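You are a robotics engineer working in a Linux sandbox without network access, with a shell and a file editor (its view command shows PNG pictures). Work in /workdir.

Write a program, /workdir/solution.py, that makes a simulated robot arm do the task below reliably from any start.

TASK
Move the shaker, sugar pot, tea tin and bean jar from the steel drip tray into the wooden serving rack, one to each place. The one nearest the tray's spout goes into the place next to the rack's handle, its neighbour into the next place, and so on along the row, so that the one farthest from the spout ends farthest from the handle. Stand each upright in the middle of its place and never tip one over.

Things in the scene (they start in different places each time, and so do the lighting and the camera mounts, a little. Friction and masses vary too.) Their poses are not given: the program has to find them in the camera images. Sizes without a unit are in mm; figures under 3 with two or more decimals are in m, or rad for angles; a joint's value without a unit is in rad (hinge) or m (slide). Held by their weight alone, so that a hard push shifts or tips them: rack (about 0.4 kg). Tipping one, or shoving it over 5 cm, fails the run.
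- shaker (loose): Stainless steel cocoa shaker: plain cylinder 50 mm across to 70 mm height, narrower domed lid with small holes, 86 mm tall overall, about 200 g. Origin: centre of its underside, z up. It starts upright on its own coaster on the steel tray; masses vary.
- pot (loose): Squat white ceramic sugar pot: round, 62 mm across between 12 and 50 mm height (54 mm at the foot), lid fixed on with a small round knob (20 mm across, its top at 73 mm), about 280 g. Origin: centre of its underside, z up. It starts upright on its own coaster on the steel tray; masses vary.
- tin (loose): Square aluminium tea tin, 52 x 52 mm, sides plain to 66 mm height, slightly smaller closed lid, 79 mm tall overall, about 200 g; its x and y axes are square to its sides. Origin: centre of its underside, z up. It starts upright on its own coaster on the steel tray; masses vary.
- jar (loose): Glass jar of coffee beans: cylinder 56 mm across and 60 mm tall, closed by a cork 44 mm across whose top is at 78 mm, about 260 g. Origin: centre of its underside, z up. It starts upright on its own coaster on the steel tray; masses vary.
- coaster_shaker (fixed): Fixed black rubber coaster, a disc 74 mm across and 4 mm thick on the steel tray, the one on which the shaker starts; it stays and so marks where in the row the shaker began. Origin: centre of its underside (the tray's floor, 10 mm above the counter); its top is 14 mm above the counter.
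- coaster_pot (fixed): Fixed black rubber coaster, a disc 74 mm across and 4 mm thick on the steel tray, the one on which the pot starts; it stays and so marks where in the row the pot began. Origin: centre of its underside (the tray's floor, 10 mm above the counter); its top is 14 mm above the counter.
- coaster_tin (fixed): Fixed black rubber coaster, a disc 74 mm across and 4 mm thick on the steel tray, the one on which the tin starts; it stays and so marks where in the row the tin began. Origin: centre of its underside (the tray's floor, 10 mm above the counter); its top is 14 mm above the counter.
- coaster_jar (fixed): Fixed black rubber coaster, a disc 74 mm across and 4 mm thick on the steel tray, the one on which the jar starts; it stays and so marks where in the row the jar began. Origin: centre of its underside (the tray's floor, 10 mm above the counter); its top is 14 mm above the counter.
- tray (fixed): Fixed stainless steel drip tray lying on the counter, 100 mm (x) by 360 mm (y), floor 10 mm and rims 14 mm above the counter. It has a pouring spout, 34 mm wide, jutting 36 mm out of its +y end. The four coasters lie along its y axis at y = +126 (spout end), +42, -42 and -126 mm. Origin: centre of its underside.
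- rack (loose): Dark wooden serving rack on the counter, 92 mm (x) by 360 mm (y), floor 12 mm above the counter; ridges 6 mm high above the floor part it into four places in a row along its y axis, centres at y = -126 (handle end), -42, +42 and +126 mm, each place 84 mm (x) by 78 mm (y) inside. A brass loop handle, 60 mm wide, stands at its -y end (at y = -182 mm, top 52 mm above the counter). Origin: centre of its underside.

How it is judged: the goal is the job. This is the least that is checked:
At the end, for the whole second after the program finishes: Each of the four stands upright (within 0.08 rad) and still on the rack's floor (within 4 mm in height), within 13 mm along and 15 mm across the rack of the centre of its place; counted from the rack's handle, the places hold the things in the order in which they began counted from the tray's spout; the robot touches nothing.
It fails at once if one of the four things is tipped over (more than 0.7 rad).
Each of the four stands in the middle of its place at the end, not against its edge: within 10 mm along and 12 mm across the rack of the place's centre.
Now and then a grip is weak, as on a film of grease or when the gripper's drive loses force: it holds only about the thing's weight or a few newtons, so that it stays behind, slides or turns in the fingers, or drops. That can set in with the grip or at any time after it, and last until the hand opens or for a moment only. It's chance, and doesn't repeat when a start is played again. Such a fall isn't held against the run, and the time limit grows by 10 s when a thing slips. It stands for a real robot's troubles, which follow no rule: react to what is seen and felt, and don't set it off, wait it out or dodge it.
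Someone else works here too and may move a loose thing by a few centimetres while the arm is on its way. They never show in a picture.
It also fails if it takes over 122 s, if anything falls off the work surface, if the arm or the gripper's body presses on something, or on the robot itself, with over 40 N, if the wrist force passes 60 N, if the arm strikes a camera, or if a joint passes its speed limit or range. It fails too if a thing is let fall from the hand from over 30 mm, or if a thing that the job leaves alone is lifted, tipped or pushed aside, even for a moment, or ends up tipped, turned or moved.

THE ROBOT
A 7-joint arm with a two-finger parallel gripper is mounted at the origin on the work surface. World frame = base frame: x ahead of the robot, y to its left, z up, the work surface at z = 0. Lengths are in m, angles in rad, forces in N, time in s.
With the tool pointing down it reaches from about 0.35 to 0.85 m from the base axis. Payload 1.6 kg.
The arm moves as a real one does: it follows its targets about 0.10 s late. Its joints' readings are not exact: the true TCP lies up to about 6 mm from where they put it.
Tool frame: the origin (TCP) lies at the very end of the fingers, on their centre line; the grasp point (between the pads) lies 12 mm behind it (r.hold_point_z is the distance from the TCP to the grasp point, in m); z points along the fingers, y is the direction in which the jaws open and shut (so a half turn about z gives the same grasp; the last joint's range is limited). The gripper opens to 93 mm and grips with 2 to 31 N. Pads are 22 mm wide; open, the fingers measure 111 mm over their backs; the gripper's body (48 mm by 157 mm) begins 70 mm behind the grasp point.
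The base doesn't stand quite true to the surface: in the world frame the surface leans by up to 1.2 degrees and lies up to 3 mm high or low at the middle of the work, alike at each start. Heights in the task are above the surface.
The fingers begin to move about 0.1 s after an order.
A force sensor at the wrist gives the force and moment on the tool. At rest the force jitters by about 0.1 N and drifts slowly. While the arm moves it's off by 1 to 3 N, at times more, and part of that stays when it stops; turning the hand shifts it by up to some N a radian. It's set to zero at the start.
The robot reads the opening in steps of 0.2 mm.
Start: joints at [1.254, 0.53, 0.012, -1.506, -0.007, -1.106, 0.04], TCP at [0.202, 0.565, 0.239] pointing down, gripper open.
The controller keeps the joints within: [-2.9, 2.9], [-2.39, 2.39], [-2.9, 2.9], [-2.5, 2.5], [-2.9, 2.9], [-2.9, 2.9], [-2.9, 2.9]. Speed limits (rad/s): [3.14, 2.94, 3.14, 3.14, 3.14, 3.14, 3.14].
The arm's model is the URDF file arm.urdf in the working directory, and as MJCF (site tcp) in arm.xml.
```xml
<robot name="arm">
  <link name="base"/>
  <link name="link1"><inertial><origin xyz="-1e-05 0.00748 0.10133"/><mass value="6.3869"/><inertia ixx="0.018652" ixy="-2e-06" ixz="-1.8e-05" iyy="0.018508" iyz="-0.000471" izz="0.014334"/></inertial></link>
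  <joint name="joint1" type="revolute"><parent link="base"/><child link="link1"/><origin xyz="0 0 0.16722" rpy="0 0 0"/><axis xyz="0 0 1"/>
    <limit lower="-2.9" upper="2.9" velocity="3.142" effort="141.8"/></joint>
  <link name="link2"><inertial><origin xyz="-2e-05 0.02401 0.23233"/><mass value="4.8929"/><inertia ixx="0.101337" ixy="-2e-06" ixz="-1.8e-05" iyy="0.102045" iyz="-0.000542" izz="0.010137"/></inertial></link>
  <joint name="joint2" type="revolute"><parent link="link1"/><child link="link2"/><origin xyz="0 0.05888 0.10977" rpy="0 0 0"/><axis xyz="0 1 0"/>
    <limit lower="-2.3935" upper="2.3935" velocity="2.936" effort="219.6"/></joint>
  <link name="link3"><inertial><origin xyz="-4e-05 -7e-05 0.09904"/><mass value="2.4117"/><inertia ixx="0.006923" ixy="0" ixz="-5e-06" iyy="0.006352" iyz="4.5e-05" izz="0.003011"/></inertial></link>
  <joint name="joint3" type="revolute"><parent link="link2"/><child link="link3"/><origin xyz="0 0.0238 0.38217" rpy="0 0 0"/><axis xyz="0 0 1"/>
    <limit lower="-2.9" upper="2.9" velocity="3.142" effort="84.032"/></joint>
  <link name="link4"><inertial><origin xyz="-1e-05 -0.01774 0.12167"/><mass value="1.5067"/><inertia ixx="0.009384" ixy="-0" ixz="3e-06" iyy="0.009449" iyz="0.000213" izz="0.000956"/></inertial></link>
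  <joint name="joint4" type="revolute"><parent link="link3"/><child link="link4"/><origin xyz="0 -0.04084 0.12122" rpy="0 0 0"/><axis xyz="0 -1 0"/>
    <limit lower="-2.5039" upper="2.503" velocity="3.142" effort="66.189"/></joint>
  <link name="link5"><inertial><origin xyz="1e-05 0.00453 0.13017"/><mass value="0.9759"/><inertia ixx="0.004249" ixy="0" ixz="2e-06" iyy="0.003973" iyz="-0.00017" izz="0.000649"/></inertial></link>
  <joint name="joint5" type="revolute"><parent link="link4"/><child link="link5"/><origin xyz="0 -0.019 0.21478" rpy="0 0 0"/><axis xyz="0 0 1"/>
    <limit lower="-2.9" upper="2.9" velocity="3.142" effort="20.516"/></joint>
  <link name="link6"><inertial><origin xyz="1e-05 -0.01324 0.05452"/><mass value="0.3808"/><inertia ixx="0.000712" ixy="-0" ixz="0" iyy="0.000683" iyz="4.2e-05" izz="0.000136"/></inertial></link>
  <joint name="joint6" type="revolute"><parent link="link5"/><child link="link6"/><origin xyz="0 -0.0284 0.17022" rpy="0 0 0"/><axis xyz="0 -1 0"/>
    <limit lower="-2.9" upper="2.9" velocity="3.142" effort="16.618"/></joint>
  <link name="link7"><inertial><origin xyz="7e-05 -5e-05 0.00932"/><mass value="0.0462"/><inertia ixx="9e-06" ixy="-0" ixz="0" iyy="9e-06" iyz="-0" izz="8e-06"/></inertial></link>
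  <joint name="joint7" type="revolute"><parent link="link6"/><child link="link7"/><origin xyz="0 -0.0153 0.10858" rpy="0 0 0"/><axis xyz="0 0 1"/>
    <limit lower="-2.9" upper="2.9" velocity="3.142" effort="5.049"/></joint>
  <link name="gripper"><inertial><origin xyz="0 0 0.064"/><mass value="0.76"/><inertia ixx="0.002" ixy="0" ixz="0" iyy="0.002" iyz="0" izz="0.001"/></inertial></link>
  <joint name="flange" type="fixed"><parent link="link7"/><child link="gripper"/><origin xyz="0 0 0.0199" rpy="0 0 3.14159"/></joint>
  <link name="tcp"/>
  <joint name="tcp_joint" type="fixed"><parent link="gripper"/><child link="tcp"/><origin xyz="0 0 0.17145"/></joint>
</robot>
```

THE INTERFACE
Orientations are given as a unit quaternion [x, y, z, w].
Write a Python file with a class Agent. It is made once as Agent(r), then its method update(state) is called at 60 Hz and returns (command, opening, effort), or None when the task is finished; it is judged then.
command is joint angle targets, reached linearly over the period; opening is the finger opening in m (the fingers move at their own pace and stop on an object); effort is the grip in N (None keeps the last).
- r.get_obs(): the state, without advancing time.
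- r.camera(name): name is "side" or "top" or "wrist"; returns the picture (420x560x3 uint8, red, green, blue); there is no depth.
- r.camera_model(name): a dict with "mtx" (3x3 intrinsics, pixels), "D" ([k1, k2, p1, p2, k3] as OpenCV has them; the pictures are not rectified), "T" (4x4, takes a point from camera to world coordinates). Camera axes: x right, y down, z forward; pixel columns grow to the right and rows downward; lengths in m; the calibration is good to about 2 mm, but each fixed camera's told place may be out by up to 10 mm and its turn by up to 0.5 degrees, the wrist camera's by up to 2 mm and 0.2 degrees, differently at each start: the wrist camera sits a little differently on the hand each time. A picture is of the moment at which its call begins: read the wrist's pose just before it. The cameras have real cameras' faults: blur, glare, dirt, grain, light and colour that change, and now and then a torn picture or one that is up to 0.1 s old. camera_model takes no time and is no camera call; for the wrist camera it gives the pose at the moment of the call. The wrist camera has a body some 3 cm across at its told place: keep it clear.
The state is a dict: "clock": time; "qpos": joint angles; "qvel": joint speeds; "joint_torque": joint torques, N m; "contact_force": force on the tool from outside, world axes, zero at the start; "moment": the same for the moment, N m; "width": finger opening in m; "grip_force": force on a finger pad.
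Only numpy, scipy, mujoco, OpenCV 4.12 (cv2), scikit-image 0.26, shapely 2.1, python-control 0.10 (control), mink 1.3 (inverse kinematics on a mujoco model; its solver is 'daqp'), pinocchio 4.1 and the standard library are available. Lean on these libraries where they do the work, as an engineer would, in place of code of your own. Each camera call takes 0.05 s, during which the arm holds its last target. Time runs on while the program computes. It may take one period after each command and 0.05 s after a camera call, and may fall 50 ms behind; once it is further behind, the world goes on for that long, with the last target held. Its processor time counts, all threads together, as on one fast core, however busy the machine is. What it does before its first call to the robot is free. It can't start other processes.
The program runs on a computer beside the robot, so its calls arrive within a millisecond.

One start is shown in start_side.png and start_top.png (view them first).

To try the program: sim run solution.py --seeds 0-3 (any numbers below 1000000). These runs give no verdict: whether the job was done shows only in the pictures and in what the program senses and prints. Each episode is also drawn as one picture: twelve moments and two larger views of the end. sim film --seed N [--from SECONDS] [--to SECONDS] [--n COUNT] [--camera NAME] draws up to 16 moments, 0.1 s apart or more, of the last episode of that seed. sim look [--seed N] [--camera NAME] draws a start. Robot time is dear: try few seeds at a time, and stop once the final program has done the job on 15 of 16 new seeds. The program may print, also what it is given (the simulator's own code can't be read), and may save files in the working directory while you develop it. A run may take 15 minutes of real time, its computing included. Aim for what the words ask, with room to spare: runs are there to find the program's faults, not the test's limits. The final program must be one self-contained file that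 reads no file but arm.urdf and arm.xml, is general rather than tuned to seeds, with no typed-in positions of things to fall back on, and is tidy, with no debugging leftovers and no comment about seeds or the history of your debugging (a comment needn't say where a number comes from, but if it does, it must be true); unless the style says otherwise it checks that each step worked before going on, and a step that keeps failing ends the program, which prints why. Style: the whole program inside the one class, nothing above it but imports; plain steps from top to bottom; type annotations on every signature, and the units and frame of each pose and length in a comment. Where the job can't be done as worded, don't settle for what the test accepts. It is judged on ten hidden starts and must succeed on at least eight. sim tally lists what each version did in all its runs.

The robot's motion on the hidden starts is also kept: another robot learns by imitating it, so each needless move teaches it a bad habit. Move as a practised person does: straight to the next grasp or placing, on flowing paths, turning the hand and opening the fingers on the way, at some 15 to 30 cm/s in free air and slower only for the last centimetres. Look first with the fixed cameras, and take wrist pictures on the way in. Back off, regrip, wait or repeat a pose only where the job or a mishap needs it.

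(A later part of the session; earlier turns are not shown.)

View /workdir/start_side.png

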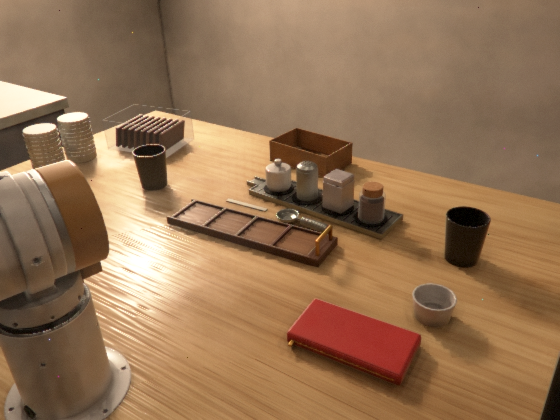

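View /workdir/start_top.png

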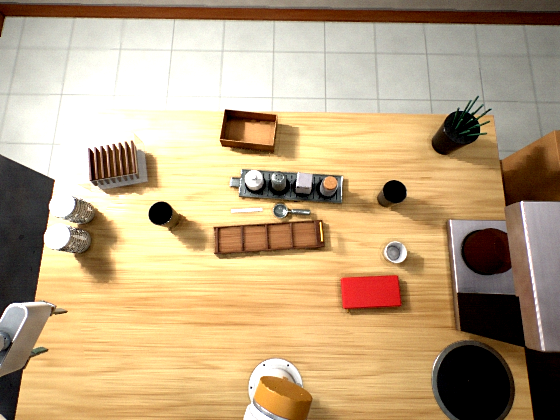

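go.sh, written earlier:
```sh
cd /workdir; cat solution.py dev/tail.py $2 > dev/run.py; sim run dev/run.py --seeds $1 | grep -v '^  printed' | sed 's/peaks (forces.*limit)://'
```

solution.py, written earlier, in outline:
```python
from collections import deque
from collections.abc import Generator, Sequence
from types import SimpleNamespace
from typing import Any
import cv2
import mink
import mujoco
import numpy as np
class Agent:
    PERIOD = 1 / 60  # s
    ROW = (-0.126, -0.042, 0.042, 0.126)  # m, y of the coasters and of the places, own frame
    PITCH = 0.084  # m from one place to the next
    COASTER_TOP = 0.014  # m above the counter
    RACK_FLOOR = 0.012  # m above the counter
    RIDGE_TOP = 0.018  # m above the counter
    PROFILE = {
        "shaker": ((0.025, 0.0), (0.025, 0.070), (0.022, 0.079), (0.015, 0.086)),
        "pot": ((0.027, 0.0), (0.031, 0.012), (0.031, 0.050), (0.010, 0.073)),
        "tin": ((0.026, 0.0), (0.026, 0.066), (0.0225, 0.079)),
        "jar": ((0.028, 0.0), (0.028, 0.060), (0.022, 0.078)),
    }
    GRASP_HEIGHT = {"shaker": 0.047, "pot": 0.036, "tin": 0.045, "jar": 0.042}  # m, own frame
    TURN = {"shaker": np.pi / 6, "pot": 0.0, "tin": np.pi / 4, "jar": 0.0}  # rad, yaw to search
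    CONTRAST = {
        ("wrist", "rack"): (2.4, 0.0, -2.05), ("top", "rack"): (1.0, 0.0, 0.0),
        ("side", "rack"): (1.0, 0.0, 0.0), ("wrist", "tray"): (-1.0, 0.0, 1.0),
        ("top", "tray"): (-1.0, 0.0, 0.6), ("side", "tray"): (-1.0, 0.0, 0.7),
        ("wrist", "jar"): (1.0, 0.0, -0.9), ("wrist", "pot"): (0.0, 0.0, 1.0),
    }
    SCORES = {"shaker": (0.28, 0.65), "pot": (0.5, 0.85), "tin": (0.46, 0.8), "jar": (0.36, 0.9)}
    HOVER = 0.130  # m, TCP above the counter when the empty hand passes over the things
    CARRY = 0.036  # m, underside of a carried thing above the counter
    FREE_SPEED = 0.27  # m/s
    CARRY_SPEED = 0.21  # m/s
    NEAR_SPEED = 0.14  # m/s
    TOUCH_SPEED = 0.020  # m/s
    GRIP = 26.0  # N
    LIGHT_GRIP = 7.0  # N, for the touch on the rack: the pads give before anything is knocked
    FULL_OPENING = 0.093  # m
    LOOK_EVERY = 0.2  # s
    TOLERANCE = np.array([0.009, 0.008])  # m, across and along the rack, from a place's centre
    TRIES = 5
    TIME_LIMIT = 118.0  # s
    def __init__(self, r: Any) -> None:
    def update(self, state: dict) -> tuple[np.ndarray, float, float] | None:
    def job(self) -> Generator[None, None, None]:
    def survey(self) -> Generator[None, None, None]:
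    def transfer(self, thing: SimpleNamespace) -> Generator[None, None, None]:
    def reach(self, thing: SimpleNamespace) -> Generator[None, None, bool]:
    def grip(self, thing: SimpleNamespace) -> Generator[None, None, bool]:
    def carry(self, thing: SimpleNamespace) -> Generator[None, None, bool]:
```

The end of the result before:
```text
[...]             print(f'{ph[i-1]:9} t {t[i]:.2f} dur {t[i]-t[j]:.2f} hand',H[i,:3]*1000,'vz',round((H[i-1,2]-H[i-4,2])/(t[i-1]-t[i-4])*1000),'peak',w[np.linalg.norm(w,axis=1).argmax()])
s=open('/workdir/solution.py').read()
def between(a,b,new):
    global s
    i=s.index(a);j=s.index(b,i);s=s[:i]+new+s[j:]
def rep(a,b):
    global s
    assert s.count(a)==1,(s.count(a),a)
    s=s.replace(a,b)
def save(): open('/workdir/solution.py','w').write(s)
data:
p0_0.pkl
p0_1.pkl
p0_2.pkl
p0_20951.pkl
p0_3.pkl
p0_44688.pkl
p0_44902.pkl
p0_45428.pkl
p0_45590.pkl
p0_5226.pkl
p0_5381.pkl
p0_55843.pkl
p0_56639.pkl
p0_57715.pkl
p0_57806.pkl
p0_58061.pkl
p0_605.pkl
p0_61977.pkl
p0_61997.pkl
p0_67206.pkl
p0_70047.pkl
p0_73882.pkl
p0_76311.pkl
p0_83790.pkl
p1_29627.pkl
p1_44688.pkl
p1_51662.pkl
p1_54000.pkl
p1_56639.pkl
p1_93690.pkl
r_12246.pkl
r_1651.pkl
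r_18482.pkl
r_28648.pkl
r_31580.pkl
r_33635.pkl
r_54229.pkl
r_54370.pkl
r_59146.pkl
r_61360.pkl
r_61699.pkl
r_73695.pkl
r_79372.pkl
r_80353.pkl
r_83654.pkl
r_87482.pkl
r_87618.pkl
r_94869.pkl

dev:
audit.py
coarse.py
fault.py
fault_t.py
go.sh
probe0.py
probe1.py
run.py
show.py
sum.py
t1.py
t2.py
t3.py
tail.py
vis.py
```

```bash
cd /workdir && sh dev/go.sh 103; cat dev/probe0.py dev/t1.py; sim look --help
```

```text
seed 103: ran (7.39 s, 0.24 s of it while the program computed)
   {'wrist_N': 1.23, 'joint_speed': 0.34}; upsets: ['rack was moved 18 mm at 2.2 s']
    Stopped at 6.1 s: the shaker is not to be seen standing upright
    log 69969 doubt 0 slip  []
seed 103 drawn, picture: /workdir/pics/film_69_103.png
1 run
import numpy as np, pickle
class Agent:
    def __init__(self, r): self.r=r
    def update(self, s):
        r=self.r; d={'s':s}
        for n in ('top','side'): d[n]=(r.camera_model(n),[r.camera(n)])
        k=int(d['top'][1][0].astype(int).sum()%100000);print(k)
        pickle.dump(d,open(f'/workdir/data/p0_{k}.pkl','wb'))
import sys;sys.path.insert(0,'.')
from solution import *
import pickle,glob,time
np.set_printoptions(precision=1,suppress=True,linewidth=200)
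rows=[]
def draw(a,pic,im,kind,pose,col):
    for p in a.edges_in(pic,kind,pose)[1].clip(-999,999):cv2.circle(im,(int(p[0]*16),int(p[1]*16)),12,col,-1,cv2.LINE_AA,4)
for f in sorted(glob.glob('data/p1_*')):
    D=pickle.load(open(f,'rb'));a=Agent(None);a.sense(D['pics'][0][4]);print(f)
    a.read_scene([a.develop(p[0],p[2],p[3]) for p in D['pics'][:2]]);row=[]
    for j,(n,tag,cm,img,o) in enumerate([p for p in D['pics'] if p[0]=='wrist' and p[1]!='mv']):
        a.sense(o);t=time.time();pic=a.develop(n,cm,img);t1=time.time()
        k=tag[:4];p,sc=a.fit(pic,k,getattr(a,k),.045,.1,.005);print(tag,p*1000,round(sc,2),round(t1-t,3),round(time.time()-t1,3))
        im=(np.exp(pic.log)-15).clip(0,255).astype('u1');im[pic.clear==0]//=2;draw(a,pic,im,k,p,(0,255,0))
        if k=='tray':
            R={};t=time.time()
            for kind in a.PROFILE:
                R[kind]=a.fit(pic,kind,a.compose(p,(0,float(tag[4:]),.014,0)),.04,a.TURN[kind],.004)
            kind=max(R,key=lambda k:R[k][1]);print('     ',kind,a.relative(p,R[kind][0])*1000,{k:round(r[1],2) for k,r in R.items()},round(time.time()-t,3))
            draw(a,pic,im,kind,R[kind][0],(255,0,0))
        row.append(im)
    rows.append(row)
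for j in range(3):cv2.imwrite(f'/tmp/m{j}.png',np.vstack([np.hstack(r[i:i+3]) for r in rows[2*j:2*j+2] for i in(0,3)])[...,::-1])
usage: sim look [-h] [--seed SEED] [--camera CAMERA]

options:
  -h, --help       show this help message and exit
  --seed SEED
  --camera CAMERA
```

```bash
cd /workdir && cat > dev/t4.py <<'E'
import sys;sys.path.insert(0,'.')
from solution import *
import pickle
np.set_printoptions(precision=1,suppress=True,linewidth=200)
D=pickle.load(open('data/r_69969.pkl','rb'))
for f in D['F'][:30]:
    if f[0]<6: print(f[0],D['P'][f[0]][0],f[1],f[2]*1000,f[3]*1000,round(f[4],2))
cv2.imwrite('/tmp/m.png',cv2.resize(np.hstack([D['P'][0][2],D['P'][1][2]]),None,fx=1.5,fy=1.5)[...,::-1])
E
python dev/t4.py
```

View /tmp/m.png

```text
0 top rack [468. -30.   0.   0.] [466.3 -30.3  -0.   49.4] 0.89
1 side rack [468. -30.   0.   0.] [465.5 -25.4   0.   51.3] 0.88
0 top rack [ 468. -114.    0.    0.] [ 470.2 -115.7   -0.    42.8] 0.68
1 side rack [ 468. -114.    0.    0.] [ 469.7 -109.4    0.    49.3] 0.66
0 top rack [468.  54.   0.   0.] [462.2  54.5  -0.   47.8] 0.69
1 side rack [468.  54.   0.   0.] [461.2  59.    0.   48.1] 0.71
0 top tray [360.  -66.    0.  104.7] [369.6 -56.4   0.   61. ] 0.5
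0 top rack [468. -30.   0.   0.] [466.3 -30.4  -0.   50.2] 0.87
1 side tray [360.  -66.    0.  104.7] [357.4 -66.3   0.   48.3] 0.35
1 side rack [468. -30.   0.   0.] [465.5 -25.4   0.   51.3] 0.88
2 wrist tray [369.6 -56.4   0.   61. ] [381.8 -53.7   0.1  83.6] 0.12
2 wrist shaker [361.9  69.4  14.   61. ] [362.7 103.1  13.9 224.9] 0.08
2 wrist pot [361.9  69.4  14.   61. ] [361.7  83.3  13.9  61. ] 0.33
2 wrist tin [361.9  69.4  14.   61. ] [360.6 108.9  13.8  56.5] 0.3
2 wrist jar [361.9  69.4  14.   61. ] [366.7 101.   14.   61. ] 0.19
3 wrist tray [369.6 -56.4   0.   61. ] [375.9 -69.    0.3  40.7] 0.16
3 wrist shaker [361.9  69.4  14.   61. ] [365.5  61.7  14.   20.1] 0.08
3 wrist pot [361.9  69.4  14.   61. ] [364.1  79.5  13.8  61. ] 0.31
3 wrist tin [361.9  69.4  14.   61. ] [364.8  66.2  14.   61.1] 0.29
3 wrist jar [361.9  69.4  14.   61. ] [369.8  59.8  14.   61. ] 0.19
4 wrist tray [369.6 -56.4   0.   61. ] [374.5 -61.5   0.1  46. ] 0.19
4 wrist shaker [361.9  69.4  14.   61. ] [369.1  70.3  14.  -72.1] 0.06
4 wrist pot [361.9  69.4  14.   61. ] [365.3  69.9  13.9  61. ] 0.33
4 wrist tin [361.9  69.4  14.   61. ] [366.4  65.8  14.3  35.3] 0.18
4 wrist jar [361.9  69.4  14.   61. ] [371.9  64.6  14.   61. ] 0.15
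5 wrist tray [369.6 -56.4   0.   61. ] [375.3 -61.4   0.2  57.5] 0.2
5 wrist shaker [361.9  69.4  14.   61. ] [ 370.1   67.6   14.  -146.6] 0.07
5 wrist pot [361.9  69.4  14.   61. ] [365.4  60.2  13.9  61. ] 0.32
5 wrist tin [361.9  69.4  14.   61. ] [362.3  71.3  14.   41.7] 0.15
5 wrist jar [361.9  69.4  14.   61. ] [374.   57.9  14.   61. ] 0.14
```

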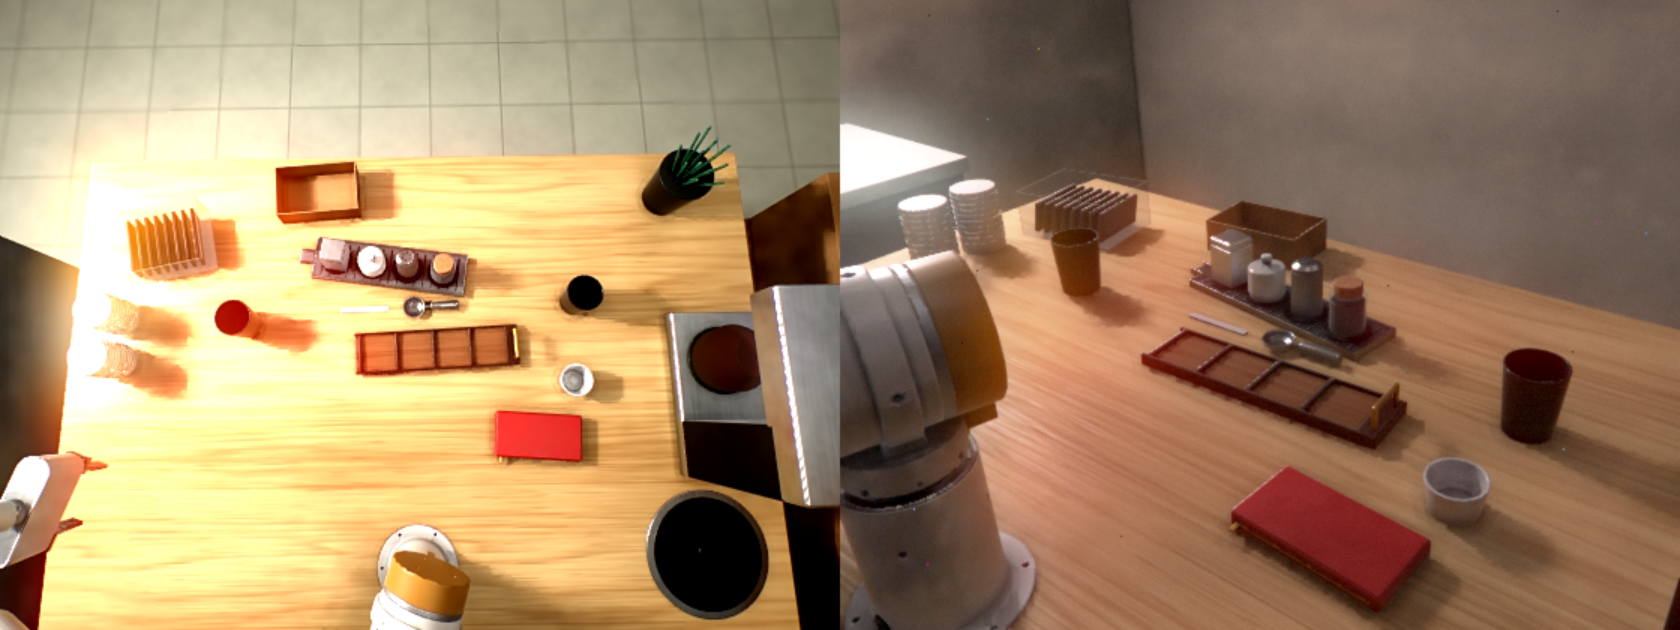

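```bash
cd /workdir && cat > dev/t5.py <<'E'
import sys;sys.path.insert(0,'.')
from solution import *
import pickle,glob
np.set_printoptions(precision=2,suppress=True,linewidth=200)
S=[]
for f in sorted(glob.glob('data/p0_*'))+sorted(glob.glob('data/r_*')):
    D=pickle.load(open(f,'rb'))
    if 'p0' in f: 
        st=D['s'] if 's' in D else None
        if st is None: print(f,D.keys()); continue
        S.append((f,st,[(n,D[n][0],D[n][1][0]) for n in('top','side')]))
    else: S.append((f,D['P'][0][3],[p[:3] for p in D['P'][:2]]))
out=[]
for f,st,P in S:
    a=Agent(None);a.sense(st);pics=[a.develop(*p) for p in P]
    a.read_scene(pics)
    if '69969' in f: a.tray=a.fit(pics[0],'tray',np.array([.65,.06,0,-.1]),.04,.1,0)[0]
    print(f,a.tray,a.rack,[round(a.fit(p,k,getattr(a,k),.04,.06,0)[1],2) for k in('tray','rack') for p in pics])
    out.append((f,st,P,a.tray,a.rack))
pickle.dump(out,open('data/stills.pkl','wb'))
E
python dev/t5.py
```

```text
data/p0_0.pkl [ 0.67 -0.05  0.    0.06] [0.48 0.05 0.   0.13] [0.9, 0.58, 0.93, 0.87]
data/p0_1.pkl [ 0.65  0.01 -0.    0.14] [ 0.46  0.07 -0.   -0.03] [0.83, 0.45, 0.89, 0.85]
data/p0_2.pkl [ 0.48 -0.03  0.   -0.15] [ 0.67  0.05 -0.    0.06] [0.9, 0.49, 0.87, 0.79]
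data/p0_20951.pkl [ 0.67  0.01  0.   -0.13] [ 0.47  0.03 -0.    0.02] [0.49, 0.43, 0.79, 0.86]
data/p0_3.pkl [ 0.66 -0.01 -0.    0.02] [ 0.46 -0.04 -0.   -0.1 ] [0.93, 0.53, 0.77, 0.87]
data/p0_44688.pkl [ 0.65 -0.01 -0.   -0.07] [ 0.47  0.04 -0.   -0.14] [0.8, 0.46, 0.9, 0.89]
data/p0_44902.pkl [ 0.66 -0.07  0.   -0.05] [ 0.46 -0.02 -0.    0.1 ] [0.85, 0.5, 0.79, 0.9]
data/p0_45428.pkl [ 0.66 -0.03  0.   -0.09] [ 0.46  0.06 -0.   -0.12] [0.87, 0.42, 0.89, 0.83]
data/p0_45590.pkl [ 0.66  0.04 -0.   -0.08] [ 0.47  0.04 -0.    0.11] [0.91, 0.49, 0.94, 0.86]
data/p0_5226.pkl [0.66 0.02 0.   0.12] [ 0.47 -0.01 -0.    0.08] [0.85, 0.55, 0.86, 0.88]
data/p0_5381.pkl [ 0.66 -0.06  0.    0.02] [ 0.47 -0.01  0.    0.15] [0.88, 0.56, 0.92, 0.89]
data/p0_55843.pkl [ 0.47  0.04  0.   -0.14] [ 0.66 -0.04 -0.   -0.04] [0.87, 0.45, 0.96, 0.83]
data/p0_56639.pkl [ 0.47  0.   -0.   -0.13] [ 0.65 -0.02 -0.   -0.1 ] [0.9, 0.51, 0.92, 0.86]
data/p0_57715.pkl [ 0.48  0.01 -0.   -0.12] [ 0.67  0.06  0.   -0.1 ] [0.29, 0.5, 0.66, 0.86]
data/p0_57806.pkl [ 0.47 -0.04  0.   -0.05] [ 0.66  0.04 -0.    0.11] [0.87, 0.48, 0.92, 0.88]
data/p0_58061.pkl [ 0.67  0.02  0.   -0.01] [ 0.47 -0.03 -0.   -0.06] [0.89, 0.55, 0.87, 0.85]
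data/p0_605.pkl [0.66 0.05 0.   0.04] [ 0.47 -0.04 -0.    0.1 ] [0.92, 0.56, 0.75, 0.91]
data/p0_61977.pkl [ 0.47 -0.   -0.    0.11] [ 0.67  0.04 -0.   -0.01] [0.9, 0.52, 0.94, 0.87]
data/p0_61997.pkl [ 0.48 -0.03 -0.   -0.11] [ 0.66 -0.05 -0.    0.1 ] [0.9, 0.54, 0.94, 0.9]
data/p0_67206.pkl [ 0.67  0.03  0.   -0.15] [ 0.48 -0.04  0.    0.09] [0.88, 0.53, 0.95, 0.87]
data/p0_70047.pkl [ 0.47  0.01  0.   -0.12] [ 0.66  0.03 -0.   -0.09] [0.91, 0.52, 0.94, 0.84]
data/p0_73882.pkl [ 0.47 -0.03 -0.   -0.04] [ 0.65 -0.01 -0.    0.03] [0.92, 0.52, 0.87, 0.83]
data/p0_76311.pkl [ 0.47 -0.01  0.    0.1 ] [ 0.66  0.01  0.   -0.03] [0.91, 0.47, 0.93, 0.79]
data/p0_83790.pkl [0.67 0.05 0.   0.08] [ 0.49 -0.02  0.    0.12] [0.61, 0.52, 0.86, 0.9]
data/r_12246.pkl [0.68 0.05 0.   0.08] [ 0.49 -0.02  0.    0.12] [0.59, 0.52, 0.85, 0.9]
data/r_1651.pkl [ 0.47  0.02 -0.    0.04] [ 0.66  0.03 -0.   -0.04] [0.93, 0.5, 0.93, 0.85]
data/r_18482.pkl [ 0.66 -0.02  0.   -0.08] [ 0.47  0.01 -0.    0.01] [0.88, 0.57, 0.87, 0.85]
data/r_28648.pkl [ 0.68 -0.05  0.   -0.01] [ 0.49 -0.05 -0.   -0.1 ] [0.87, 0.46, 0.87, 0.87]
data/r_31580.pkl [ 0.67  0.03  0.   -0.04] [ 0.48 -0.03 -0.   -0.08] [0.91, 0.57, 0.92, 0.85]
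data/r_33635.pkl [ 0.66 -0.01 -0.    0.02] [ 0.46 -0.04  0.   -0.1 ] [0.92, 0.52, 0.75, 0.86]
data/r_54229.pkl [ 0.48  0.01 -0.   -0.12] [ 0.67  0.06  0.   -0.1 ] [0.3, 0.52, 0.66, 0.86]
data/r_54370.pkl [ 0.48 -0.03  0.   -0.15] [ 0.67  0.05 -0.    0.06] [0.9, 0.49, 0.88, 0.79]
data/r_59146.pkl [ 0.47  0.06  0.   -0.13] [ 0.65 -0.01 -0.    0.14] [0.9, 0.5, 0.94, 0.85]
data/r_61360.pkl [ 0.46 -0.06 -0.   -0.03] [ 0.64 -0.04 -0.    0.1 ] [0.93, 0.5, 0.92, 0.89]
data/r_61699.pkl [ 0.47  0.   -0.   -0.13] [ 0.65 -0.02 -0.   -0.1 ] [0.9, 0.5, 0.91, 0.85]
data/r_69969.pkl [ 0.67  0.08 -0.   -0.14] [ 0.47 -0.03 -0.    0.05] [0.67, 0.53, 0.86, 0.88]
data/r_73695.pkl [ 0.46 -0.01  0.    0.03] [ 0.65  0.04 -0.   -0.11] [0.91, 0.36, 0.94, 0.82]
data/r_79372.pkl [ 0.46  0.04 -0.    0.04] [ 0.65  0.02 -0.   -0.14] [0.94, 0.49, 0.94, 0.88]
data/r_80353.pkl [ 0.65  0.02 -0.    0.  ] [ 0.46 -0.   -0.   -0.12] [0.91, 0.54, 0.9, 0.89]
data/r_83654.pkl [ 0.65  0.01 -0.    0.14] [ 0.46  0.07 -0.   -0.03] [0.84, 0.43, 0.89, 0.85]
data/r_87482.pkl [ 0.66  0.07  0.   -0.05] [0.46 0.02 0.   0.05] [0.9, 0.56, 0.93, 0.91]
data/r_87618.pkl [ 0.67 -0.05 -0.    0.06] [ 0.48  0.05 -0.    0.13] [0.9, 0.6, 0.93, 0.87]
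data/r_94869.pkl [ 0.67  0.01  0.   -0.13] [ 0.47  0.03 -0.    0.03] [0.49, 0.43, 0.79, 0.87]
```

```bash
cd /workdir && cat > dev/t6.py <<'E'
import sys;sys.path.insert(0,'.')
from solution import *
import pickle
np.set_printoptions(precision=2,suppress=True,linewidth=250)
S=pickle.load(open('data/stills.pkl','rb'))
a=Agent(None)
cell,half=.006,35
xs, ys = np.arange(0.12, 1.02, cell), np.arange(-0.6, 0.6, cell)
ground = np.stack(np.broadcast_arrays(xs[:, None], ys, .014), axis=-1)
span = np.arange(-half, half + 1) * cell
patch = np.stack(np.broadcast_arrays(span[:, None], span, 0.0), axis=-1)
def margin(layers,kind,true):
    T=Fa=-9
    for yaw in np.radians(np.arange(-90, 90, 6)):
        x, y, _ = np.abs(patch @ a.rotation(yaw)).transpose(2, 0, 1)
        frame = np.float32((x < 0.066) & (y < 0.2))
        floors = (x < 0.038) & (abs(y % .084 - .042) < 0.036) & (y < 0.165)
        pattern=1.0*((x<.05)&(y<.18)) if kind=='tray' else 1.0 * ((x < 0.050) & (y < 0.182) & ~floors)
        pattern = np.float32(pattern - pattern[frame > 0].mean()) * frame
        total=0
        for layer in layers:
            mean, square = (cv2.matchTemplate(b, frame / frame.sum(), cv2.TM_CCORR) for b in (layer, layer * layer))
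            match = cv2.matchTemplate(layer, pattern / np.linalg.norm(pattern), cv2.TM_CCORR)
            match /= np.sqrt((np.maximum(square - mean**2, 0.0) + 0.003) * frame.sum())
            total = total + cv2.dilate(match, np.ones((5,5))) + 0.2 * match
        rel=(ground[half:-half,half:-half]-true[:3])@a.rotation(true[3])
        near=(abs(rel[...,0])<.035)&(abs(rel[...,1])<(.04 if kind=='tray' else .12))&(abs(yaw-true[3])<.13)
        far=(abs(rel[...,0])>.07)|(abs(rel[...,1])>.2)|(abs(yaw-true[3])>.35)
        if near.any():T=max(T,total[near].max())
        Fa=max(Fa,total[far].max())
    return T/len(layers),Fa/len(layers)
def clipmed(l):return np.maximum(l,np.median(l))
def tophat(l,k=25):return cv2.morphologyEx(l,cv2.MORPH_TOPHAT,np.ones((k,k)))
def med(l,k=51):
    return l-(cv2.medianBlur(np.uint8(np.clip(l*30+200,0,255)),k)-200.).astype('f4')/30
def lay(P,C):return [p@np.float32(c) for p,c in zip(P,C)]
C0=[(-1,0,.6),(-1,0,.7)]
V={'now':lambda P:lay(P,C0),
 'clip':lambda P:[clipmed(l) for l in lay(P,C0)],
 'tophat':lambda P:[tophat(l) for l in lay(P,C0)],
 'medclip':lambda P:[med(l).clip(0) for l in lay(P,C0)],
 'medclip2':lambda P:[med(l).clip(0,.4) for l in lay(P,C0)],
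 'RG':lambda P:lay(P,[(-.5,-.5,.6),(-.5,-.5,.7)]),
 'RGmed':lambda P:[med(l).clip(0,.4) for l in lay(P,[(-.5,-.5,.6),(-.5,-.5,.7)])],
 'G':lambda P:lay(P,[(0,-1,.6),(0,-1,.7)]),
}
def plans(st,P):
    a.sense(st);a.lenses={};pics=[a.develop(*p) for p in P]
    return [cv2.remap(p.log, a.project(p, ground), None, cv2.INTER_LINEAR, None,cv2.BORDER_REPLICATE) for p in pics]
if __name__=='__main__':
    R={k:[] for k in V};R['rack']=[];tiles=[]
    for f,st,P,tray,rack in S:
        pl=plans(st,P)
        for k,v in V.items():R[k].append(margin(v(pl),'tray',tray))
        R['rack'].append(margin([cv2.GaussianBlur(cv2.morphologyEx(p[...,0].copy(), cv2.MORPH_BLACKHAT, np.ones((5, 5))),(0, 0), 0.8) for p in pl],'rack',rack))
    for k,r in R.items():
        r=np.array(r);m=r[:,0]-r[:,1];print(f'{k:9}',np.sort(m)[:8],np.median(m).round(2),'true',np.sort(r[:,0])[:3],'false',np.sort(r[:,1])[-3:],np.argsort(m)[:5])
E
time python dev/t6.py
```

```text
now       [-0.02  0.04  0.07  0.19  0.2   0.21  0.22  0.24] 0.3 true [0.49 0.52 0.52] false [0.45 0.45 0.54] [35 13 30 23 42]
clip      [0.07 0.08 0.11 0.21 0.21 0.21 0.22 0.25] 0.3 true [0.46 0.48 0.55] false [0.45 0.45 0.48] [35 13 30 42  3]
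tophat    [0.02 0.11 0.15 0.15 0.16 0.23 0.23 0.23] 0.27 true [0.51 0.53 0.53] false [0.46 0.47 0.51] [35 13 30 23 24]
medclip   [-0.01  0.04  0.11  0.11  0.12  0.15  0.16  0.17] 0.24 true [0.39 0.43 0.52] false [0.44 0.44 0.45] [13 30 35 23 24]
medclip2  [-0.01  0.04  0.11  0.16  0.16  0.17  0.19  0.2 ] 0.27 true [0.4  0.44 0.52] false [0.49 0.49 0.49] [13 30 35 19 23]
RG        [0.04 0.07 0.17 0.17 0.17 0.2  0.2  0.21] 0.26 true [0.48 0.52 0.57] false [0.45 0.45 0.48] [13 30 39  1 11]
RGmed     [-0.01  0.04  0.09  0.1   0.13  0.14  0.15  0.18] 0.24 true [0.41 0.46 0.55] false [0.47 0.5  0.5 ] [13 30  1 39 23]
G         [0.05 0.07 0.08 0.08 0.08 0.09 0.1  0.1 ] 0.18 true [0.47 0.51 0.53] false [0.53 0.59 0.6 ] [13 29 39  4  1]
rack      [0.22 0.25 0.25 0.25 0.25 0.25 0.25 0.26] 0.34 true [0.54 0.54 0.56] false [0.4  0.4  0.44] [11  2 31 42 13]

real	0m32.317s
user	0m32.446s
sys	0m0.138s
```

```bash
cd /workdir && cat > dev/t7.py <<'E'
import sys;sys.path.insert(0,'dev')
from t6 import *
def busy(p,c=(0,.5,.5)):
    g=p@np.float32(c);return cv2.morphologyEx(g,cv2.MORPH_GRADIENT,np.ones((3,3)))
def sb(p,c):return busy(p,c).clip(0,.6)
V={'clip':lambda P:[clipmed(l) for l in lay(P,C0)],
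 'busyTop':lambda P:[sb(P[0],(0,.5,.5))],
 'busyTopR':lambda P:[sb(P[0],(1,0,0))],
 'busyTopG':lambda P:[sb(P[0],(0,1,0))],
 'busySide':lambda P:[sb(P[1],(0,.5,.5))],
 'darkR':lambda P:lay(P,[(-1,0,0)]*2),
 'clip+busyTop':lambda P:[clipmed(l) for l in lay(P,C0)]+[sb(P[0],(0,1,0))],
 'clip+busy2':lambda P:[clipmed(l) for l in lay(P,C0)]+[sb(p,(0,1,0)) for p in P],
 'clip+darkR':lambda P:[clipmed(l) for l in lay(P,C0)]+lay(P,[(-1,0,0)]*2),
 'now+darkR':lambda P:lay(P,C0)+lay(P,[(-1,0,0)]*2),
 'now+busy2':lambda P:lay(P,C0)+[sb(p,(0,1,0)) for p in P],
}
R={k:[] for k in V};tiles=[]
for i,(f,st,P,tray,rack) in enumerate(S):
    pl=plans(st,P)
    for k,v in V.items():R[k].append(margin(v(pl),'tray',tray))
    if i in(35,13,3,23,0):
        tiles.append(np.hstack([np.exp(p)-15 for p in pl]+[cv2.cvtColor(cv2.normalize(l,None,0,255,cv2.NORM_MINMAX),cv2.COLOR_GRAY2RGB) for l in V['clip+busy2'](pl)]))
cv2.imwrite('/tmp/m.png',cv2.resize(np.vstack(tiles).clip(0,255).astype('u1')[...,::-1],None,fx=1.4,fy=1.4))
for k,r in R.items():
    r=np.array(r);m=r[:,0]-r[:,1];print(f'{k:12}',np.sort(m)[:8],np.median(m).round(2),'true',np.sort(r[:,0])[:3],'false',np.sort(r[:,1])[-3:],np.argsort(m)[:5])
E
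python dev/t7.py
```

View /tmp/m.png

```text
clip         [0.07 0.08 0.11 0.21 0.21 0.21 0.22 0.25] 0.3 true [0.46 0.48 0.55] false [0.45 0.45 0.48] [35 13 30 42  3]
busyTop      [0.02 0.03 0.04 0.05 0.05 0.05 0.07 0.08] 0.13 true [0.49 0.53 0.53] false [0.5  0.5  0.51] [35 15  8 33  6]
busyTopR     [0.01 0.04 0.05 0.06 0.06 0.06 0.06 0.08] 0.14 true [0.5  0.5  0.52] false [0.51 0.51 0.53] [ 8 41  0 31  2]
busyTopG     [0.01 0.02 0.02 0.04 0.06 0.06 0.07 0.08] 0.13 true [0.53 0.53 0.53] false [0.51 0.52 0.52] [35  8 33  6 11]
busySide     [-0.32 -0.19 -0.19 -0.15 -0.15 -0.13 -0.13 -0.12] -0.06 true [0.3  0.3  0.31] false [0.6  0.6  0.63] [19 23 24 29  4]
darkR        [-0.08 -0.08  0.    0.02  0.03  0.03  0.03  0.04] 0.1 true [0.46 0.47 0.5 ] false [0.58 0.66 0.66] [ 4 29 15 11 14]
clip+busyTop [0.14 0.2  0.21 0.21 0.22 0.23 0.24 0.24] 0.28 true [0.5  0.52 0.53] false [0.39 0.39 0.41] [35 13  6 19 30]
clip+busy2   [0.06 0.13 0.14 0.14 0.14 0.15 0.16 0.16] 0.21 true [0.47 0.47 0.5 ] false [0.41 0.42 0.42] [19 23 24 31  2]
clip+darkR   [0.07 0.11 0.13 0.13 0.15 0.15 0.15 0.16] 0.21 true [0.46 0.5  0.54] false [0.44 0.44 0.44] [13 30 11 36 39]
now+darkR    [0.05 0.09 0.12 0.13 0.14 0.14 0.16 0.16] 0.21 true [0.47 0.52 0.55] false [0.44 0.44 0.45] [13 30 11 36 39]
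now+busy2    [0.05 0.12 0.14 0.14 0.15 0.15 0.16 0.16] 0.21 true [0.46 0.47 0.52] false [0.42 0.42 0.42] [19 35 31  2  7]
```

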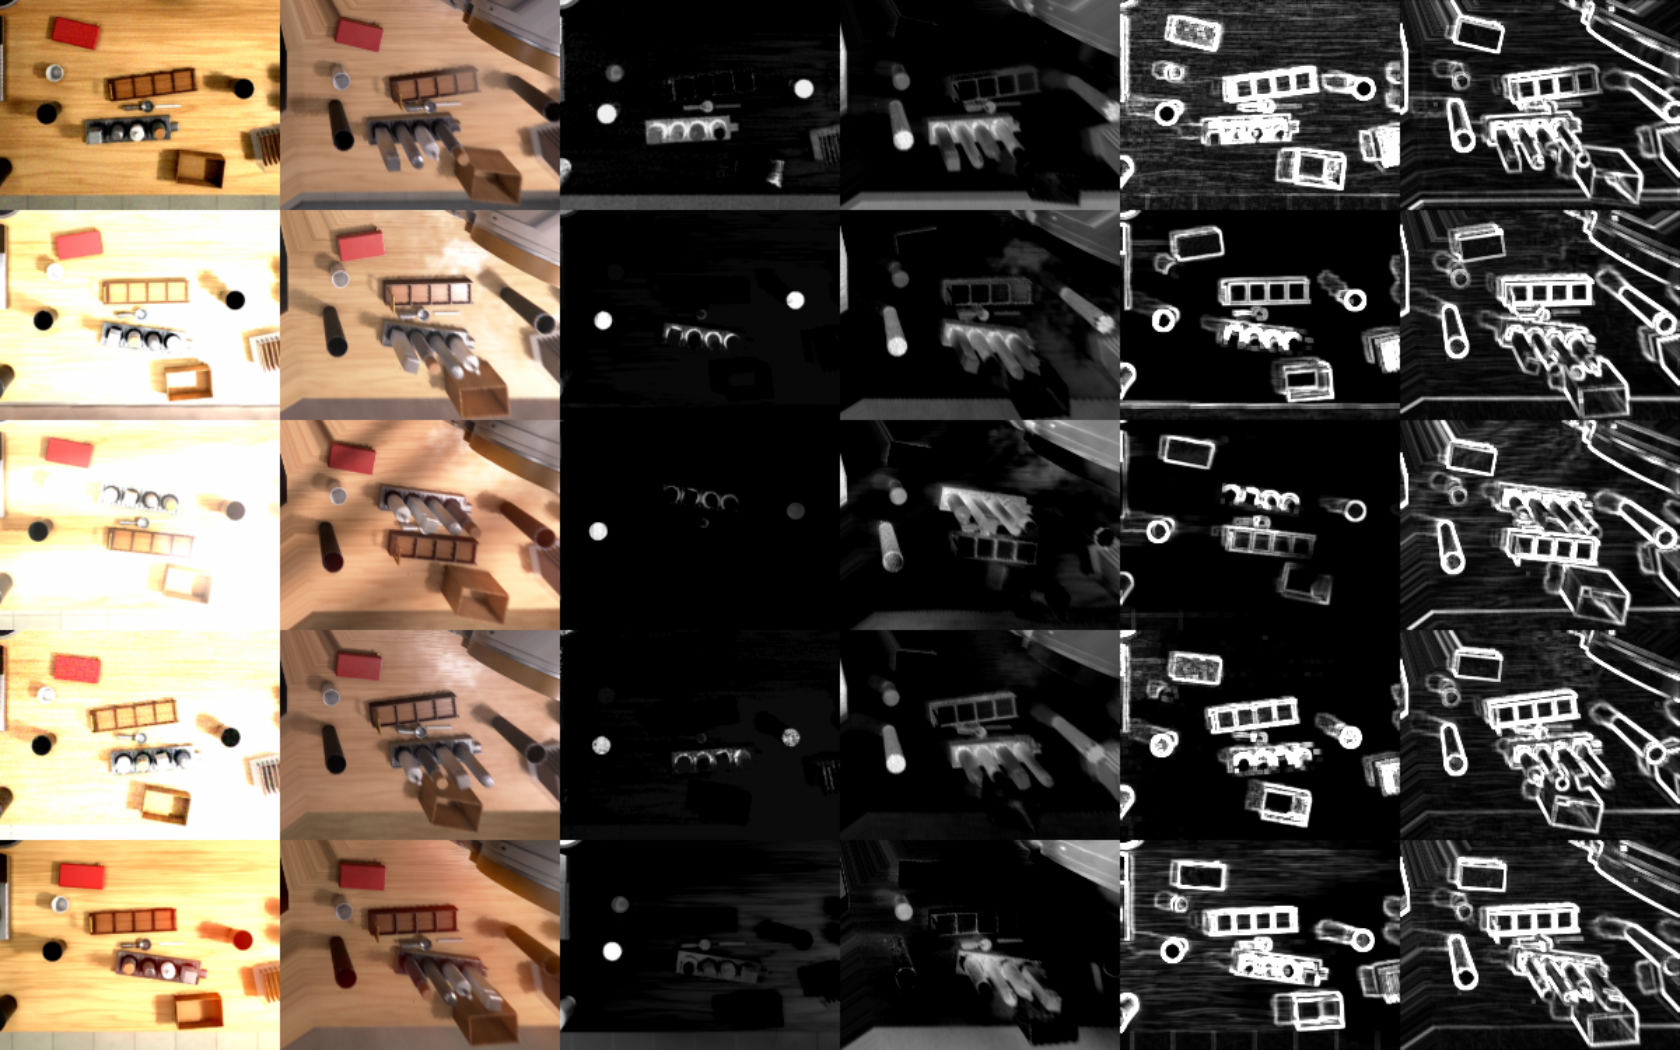

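```bash
cd /workdir && sed -i 's/def margin(layers,kind,true):/def margin(layers,kind,true,rack=None):/; s/^        if near.any()/        if rack is not None: far\&=np.linalg.norm(ground[half:-half,half:-half,:2]-rack[:2],axis=-1)>.09\n        if near.any()/' dev/t6.py && cat > dev/t7.py <<'E'
import sys;sys.path.insert(0,'dev')
from t6 import *
def sb(p,c,m=.6):return cv2.morphologyEx(p@np.float32(c),cv2.MORPH_GRADIENT,np.ones((3,3))).clip(0,m)
G=(0,1,0)
V={'clip+busyTop':lambda P:[clipmed(l) for l in lay(P,C0)]+[sb(P[0],G)],
'm1':lambda P:[clipmed(l) for l in lay(P,C0)]+[sb(P[0],G,1.)],
'noclipbusy':lambda P:[clipmed(l) for l in lay(P,C0)]+[sb(P[0],G,9.)],
'R':lambda P:[clipmed(l) for l in lay(P,C0)]+[sb(P[0],(1,0,0))],
'noclip':lambda P:lay(P,C0)+[sb(P[0],G)],
'.3':lambda P:[clipmed(l) for l in lay(P,[(-1,0,.3),C0[1]])]+[sb(P[0],G)],
'.45':lambda P:[clipmed(l) for l in lay(P,[(-1,0,.45),(-1,0,.6)])]+[sb(P[0],G)],
}
R={k:[] for k in V};tiles=[]
for i,(f,st,P,tray,rack) in enumerate(S):
    pl=plans(st,P)
    for k,v in V.items():R[k].append(margin(v(pl),'tray',tray,rack))
for k,r in R.items():
    r=np.array(r);m=r[:,0]-r[:,1];print(f'{k:12}',np.sort(m)[:8],np.median(m).round(2),'true',np.sort(r[:,0])[:3],'false',np.sort(r[:,1])[-3:],np.argsort(m)[:5])
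E
python dev/t7.py
```

```text
clip+busyTop [0.14 0.2  0.21 0.21 0.22 0.23 0.24 0.24] 0.28 true [0.5  0.52 0.53] false [0.39 0.39 0.41] [35 13  6 19 30]
m1           [0.16 0.19 0.21 0.23 0.23 0.23 0.25 0.26] 0.29 true [0.5  0.52 0.55] false [0.39 0.39 0.4 ] [35 13 30 23  6]
noclipbusy   [0.14 0.19 0.21 0.22 0.23 0.24 0.24 0.25] 0.29 true [0.5  0.52 0.54] false [0.38 0.38 0.4 ] [35 13 30 23 24]
R            [0.12 0.18 0.2  0.21 0.22 0.23 0.24 0.25] 0.28 true [0.5  0.52 0.53] false [0.39 0.41 0.42] [35 13 30 19  6]
noclip       [0.11 0.18 0.2  0.2  0.2  0.22 0.23 0.24] 0.28 true [0.51 0.53 0.54] false [0.4  0.41 0.42] [35 13  6 19 30]
.3           [0.15 0.16 0.17 0.17 0.18 0.19 0.22 0.22] 0.23 true [0.53 0.55 0.55] false [0.4  0.41 0.42] [ 6 36 35 19 11]
.45          [0.17 0.18 0.18 0.18 0.2  0.2  0.21 0.21] 0.26 true [0.52 0.54 0.56] false [0.39 0.41 0.41] [ 6 11 35 19 13]
```

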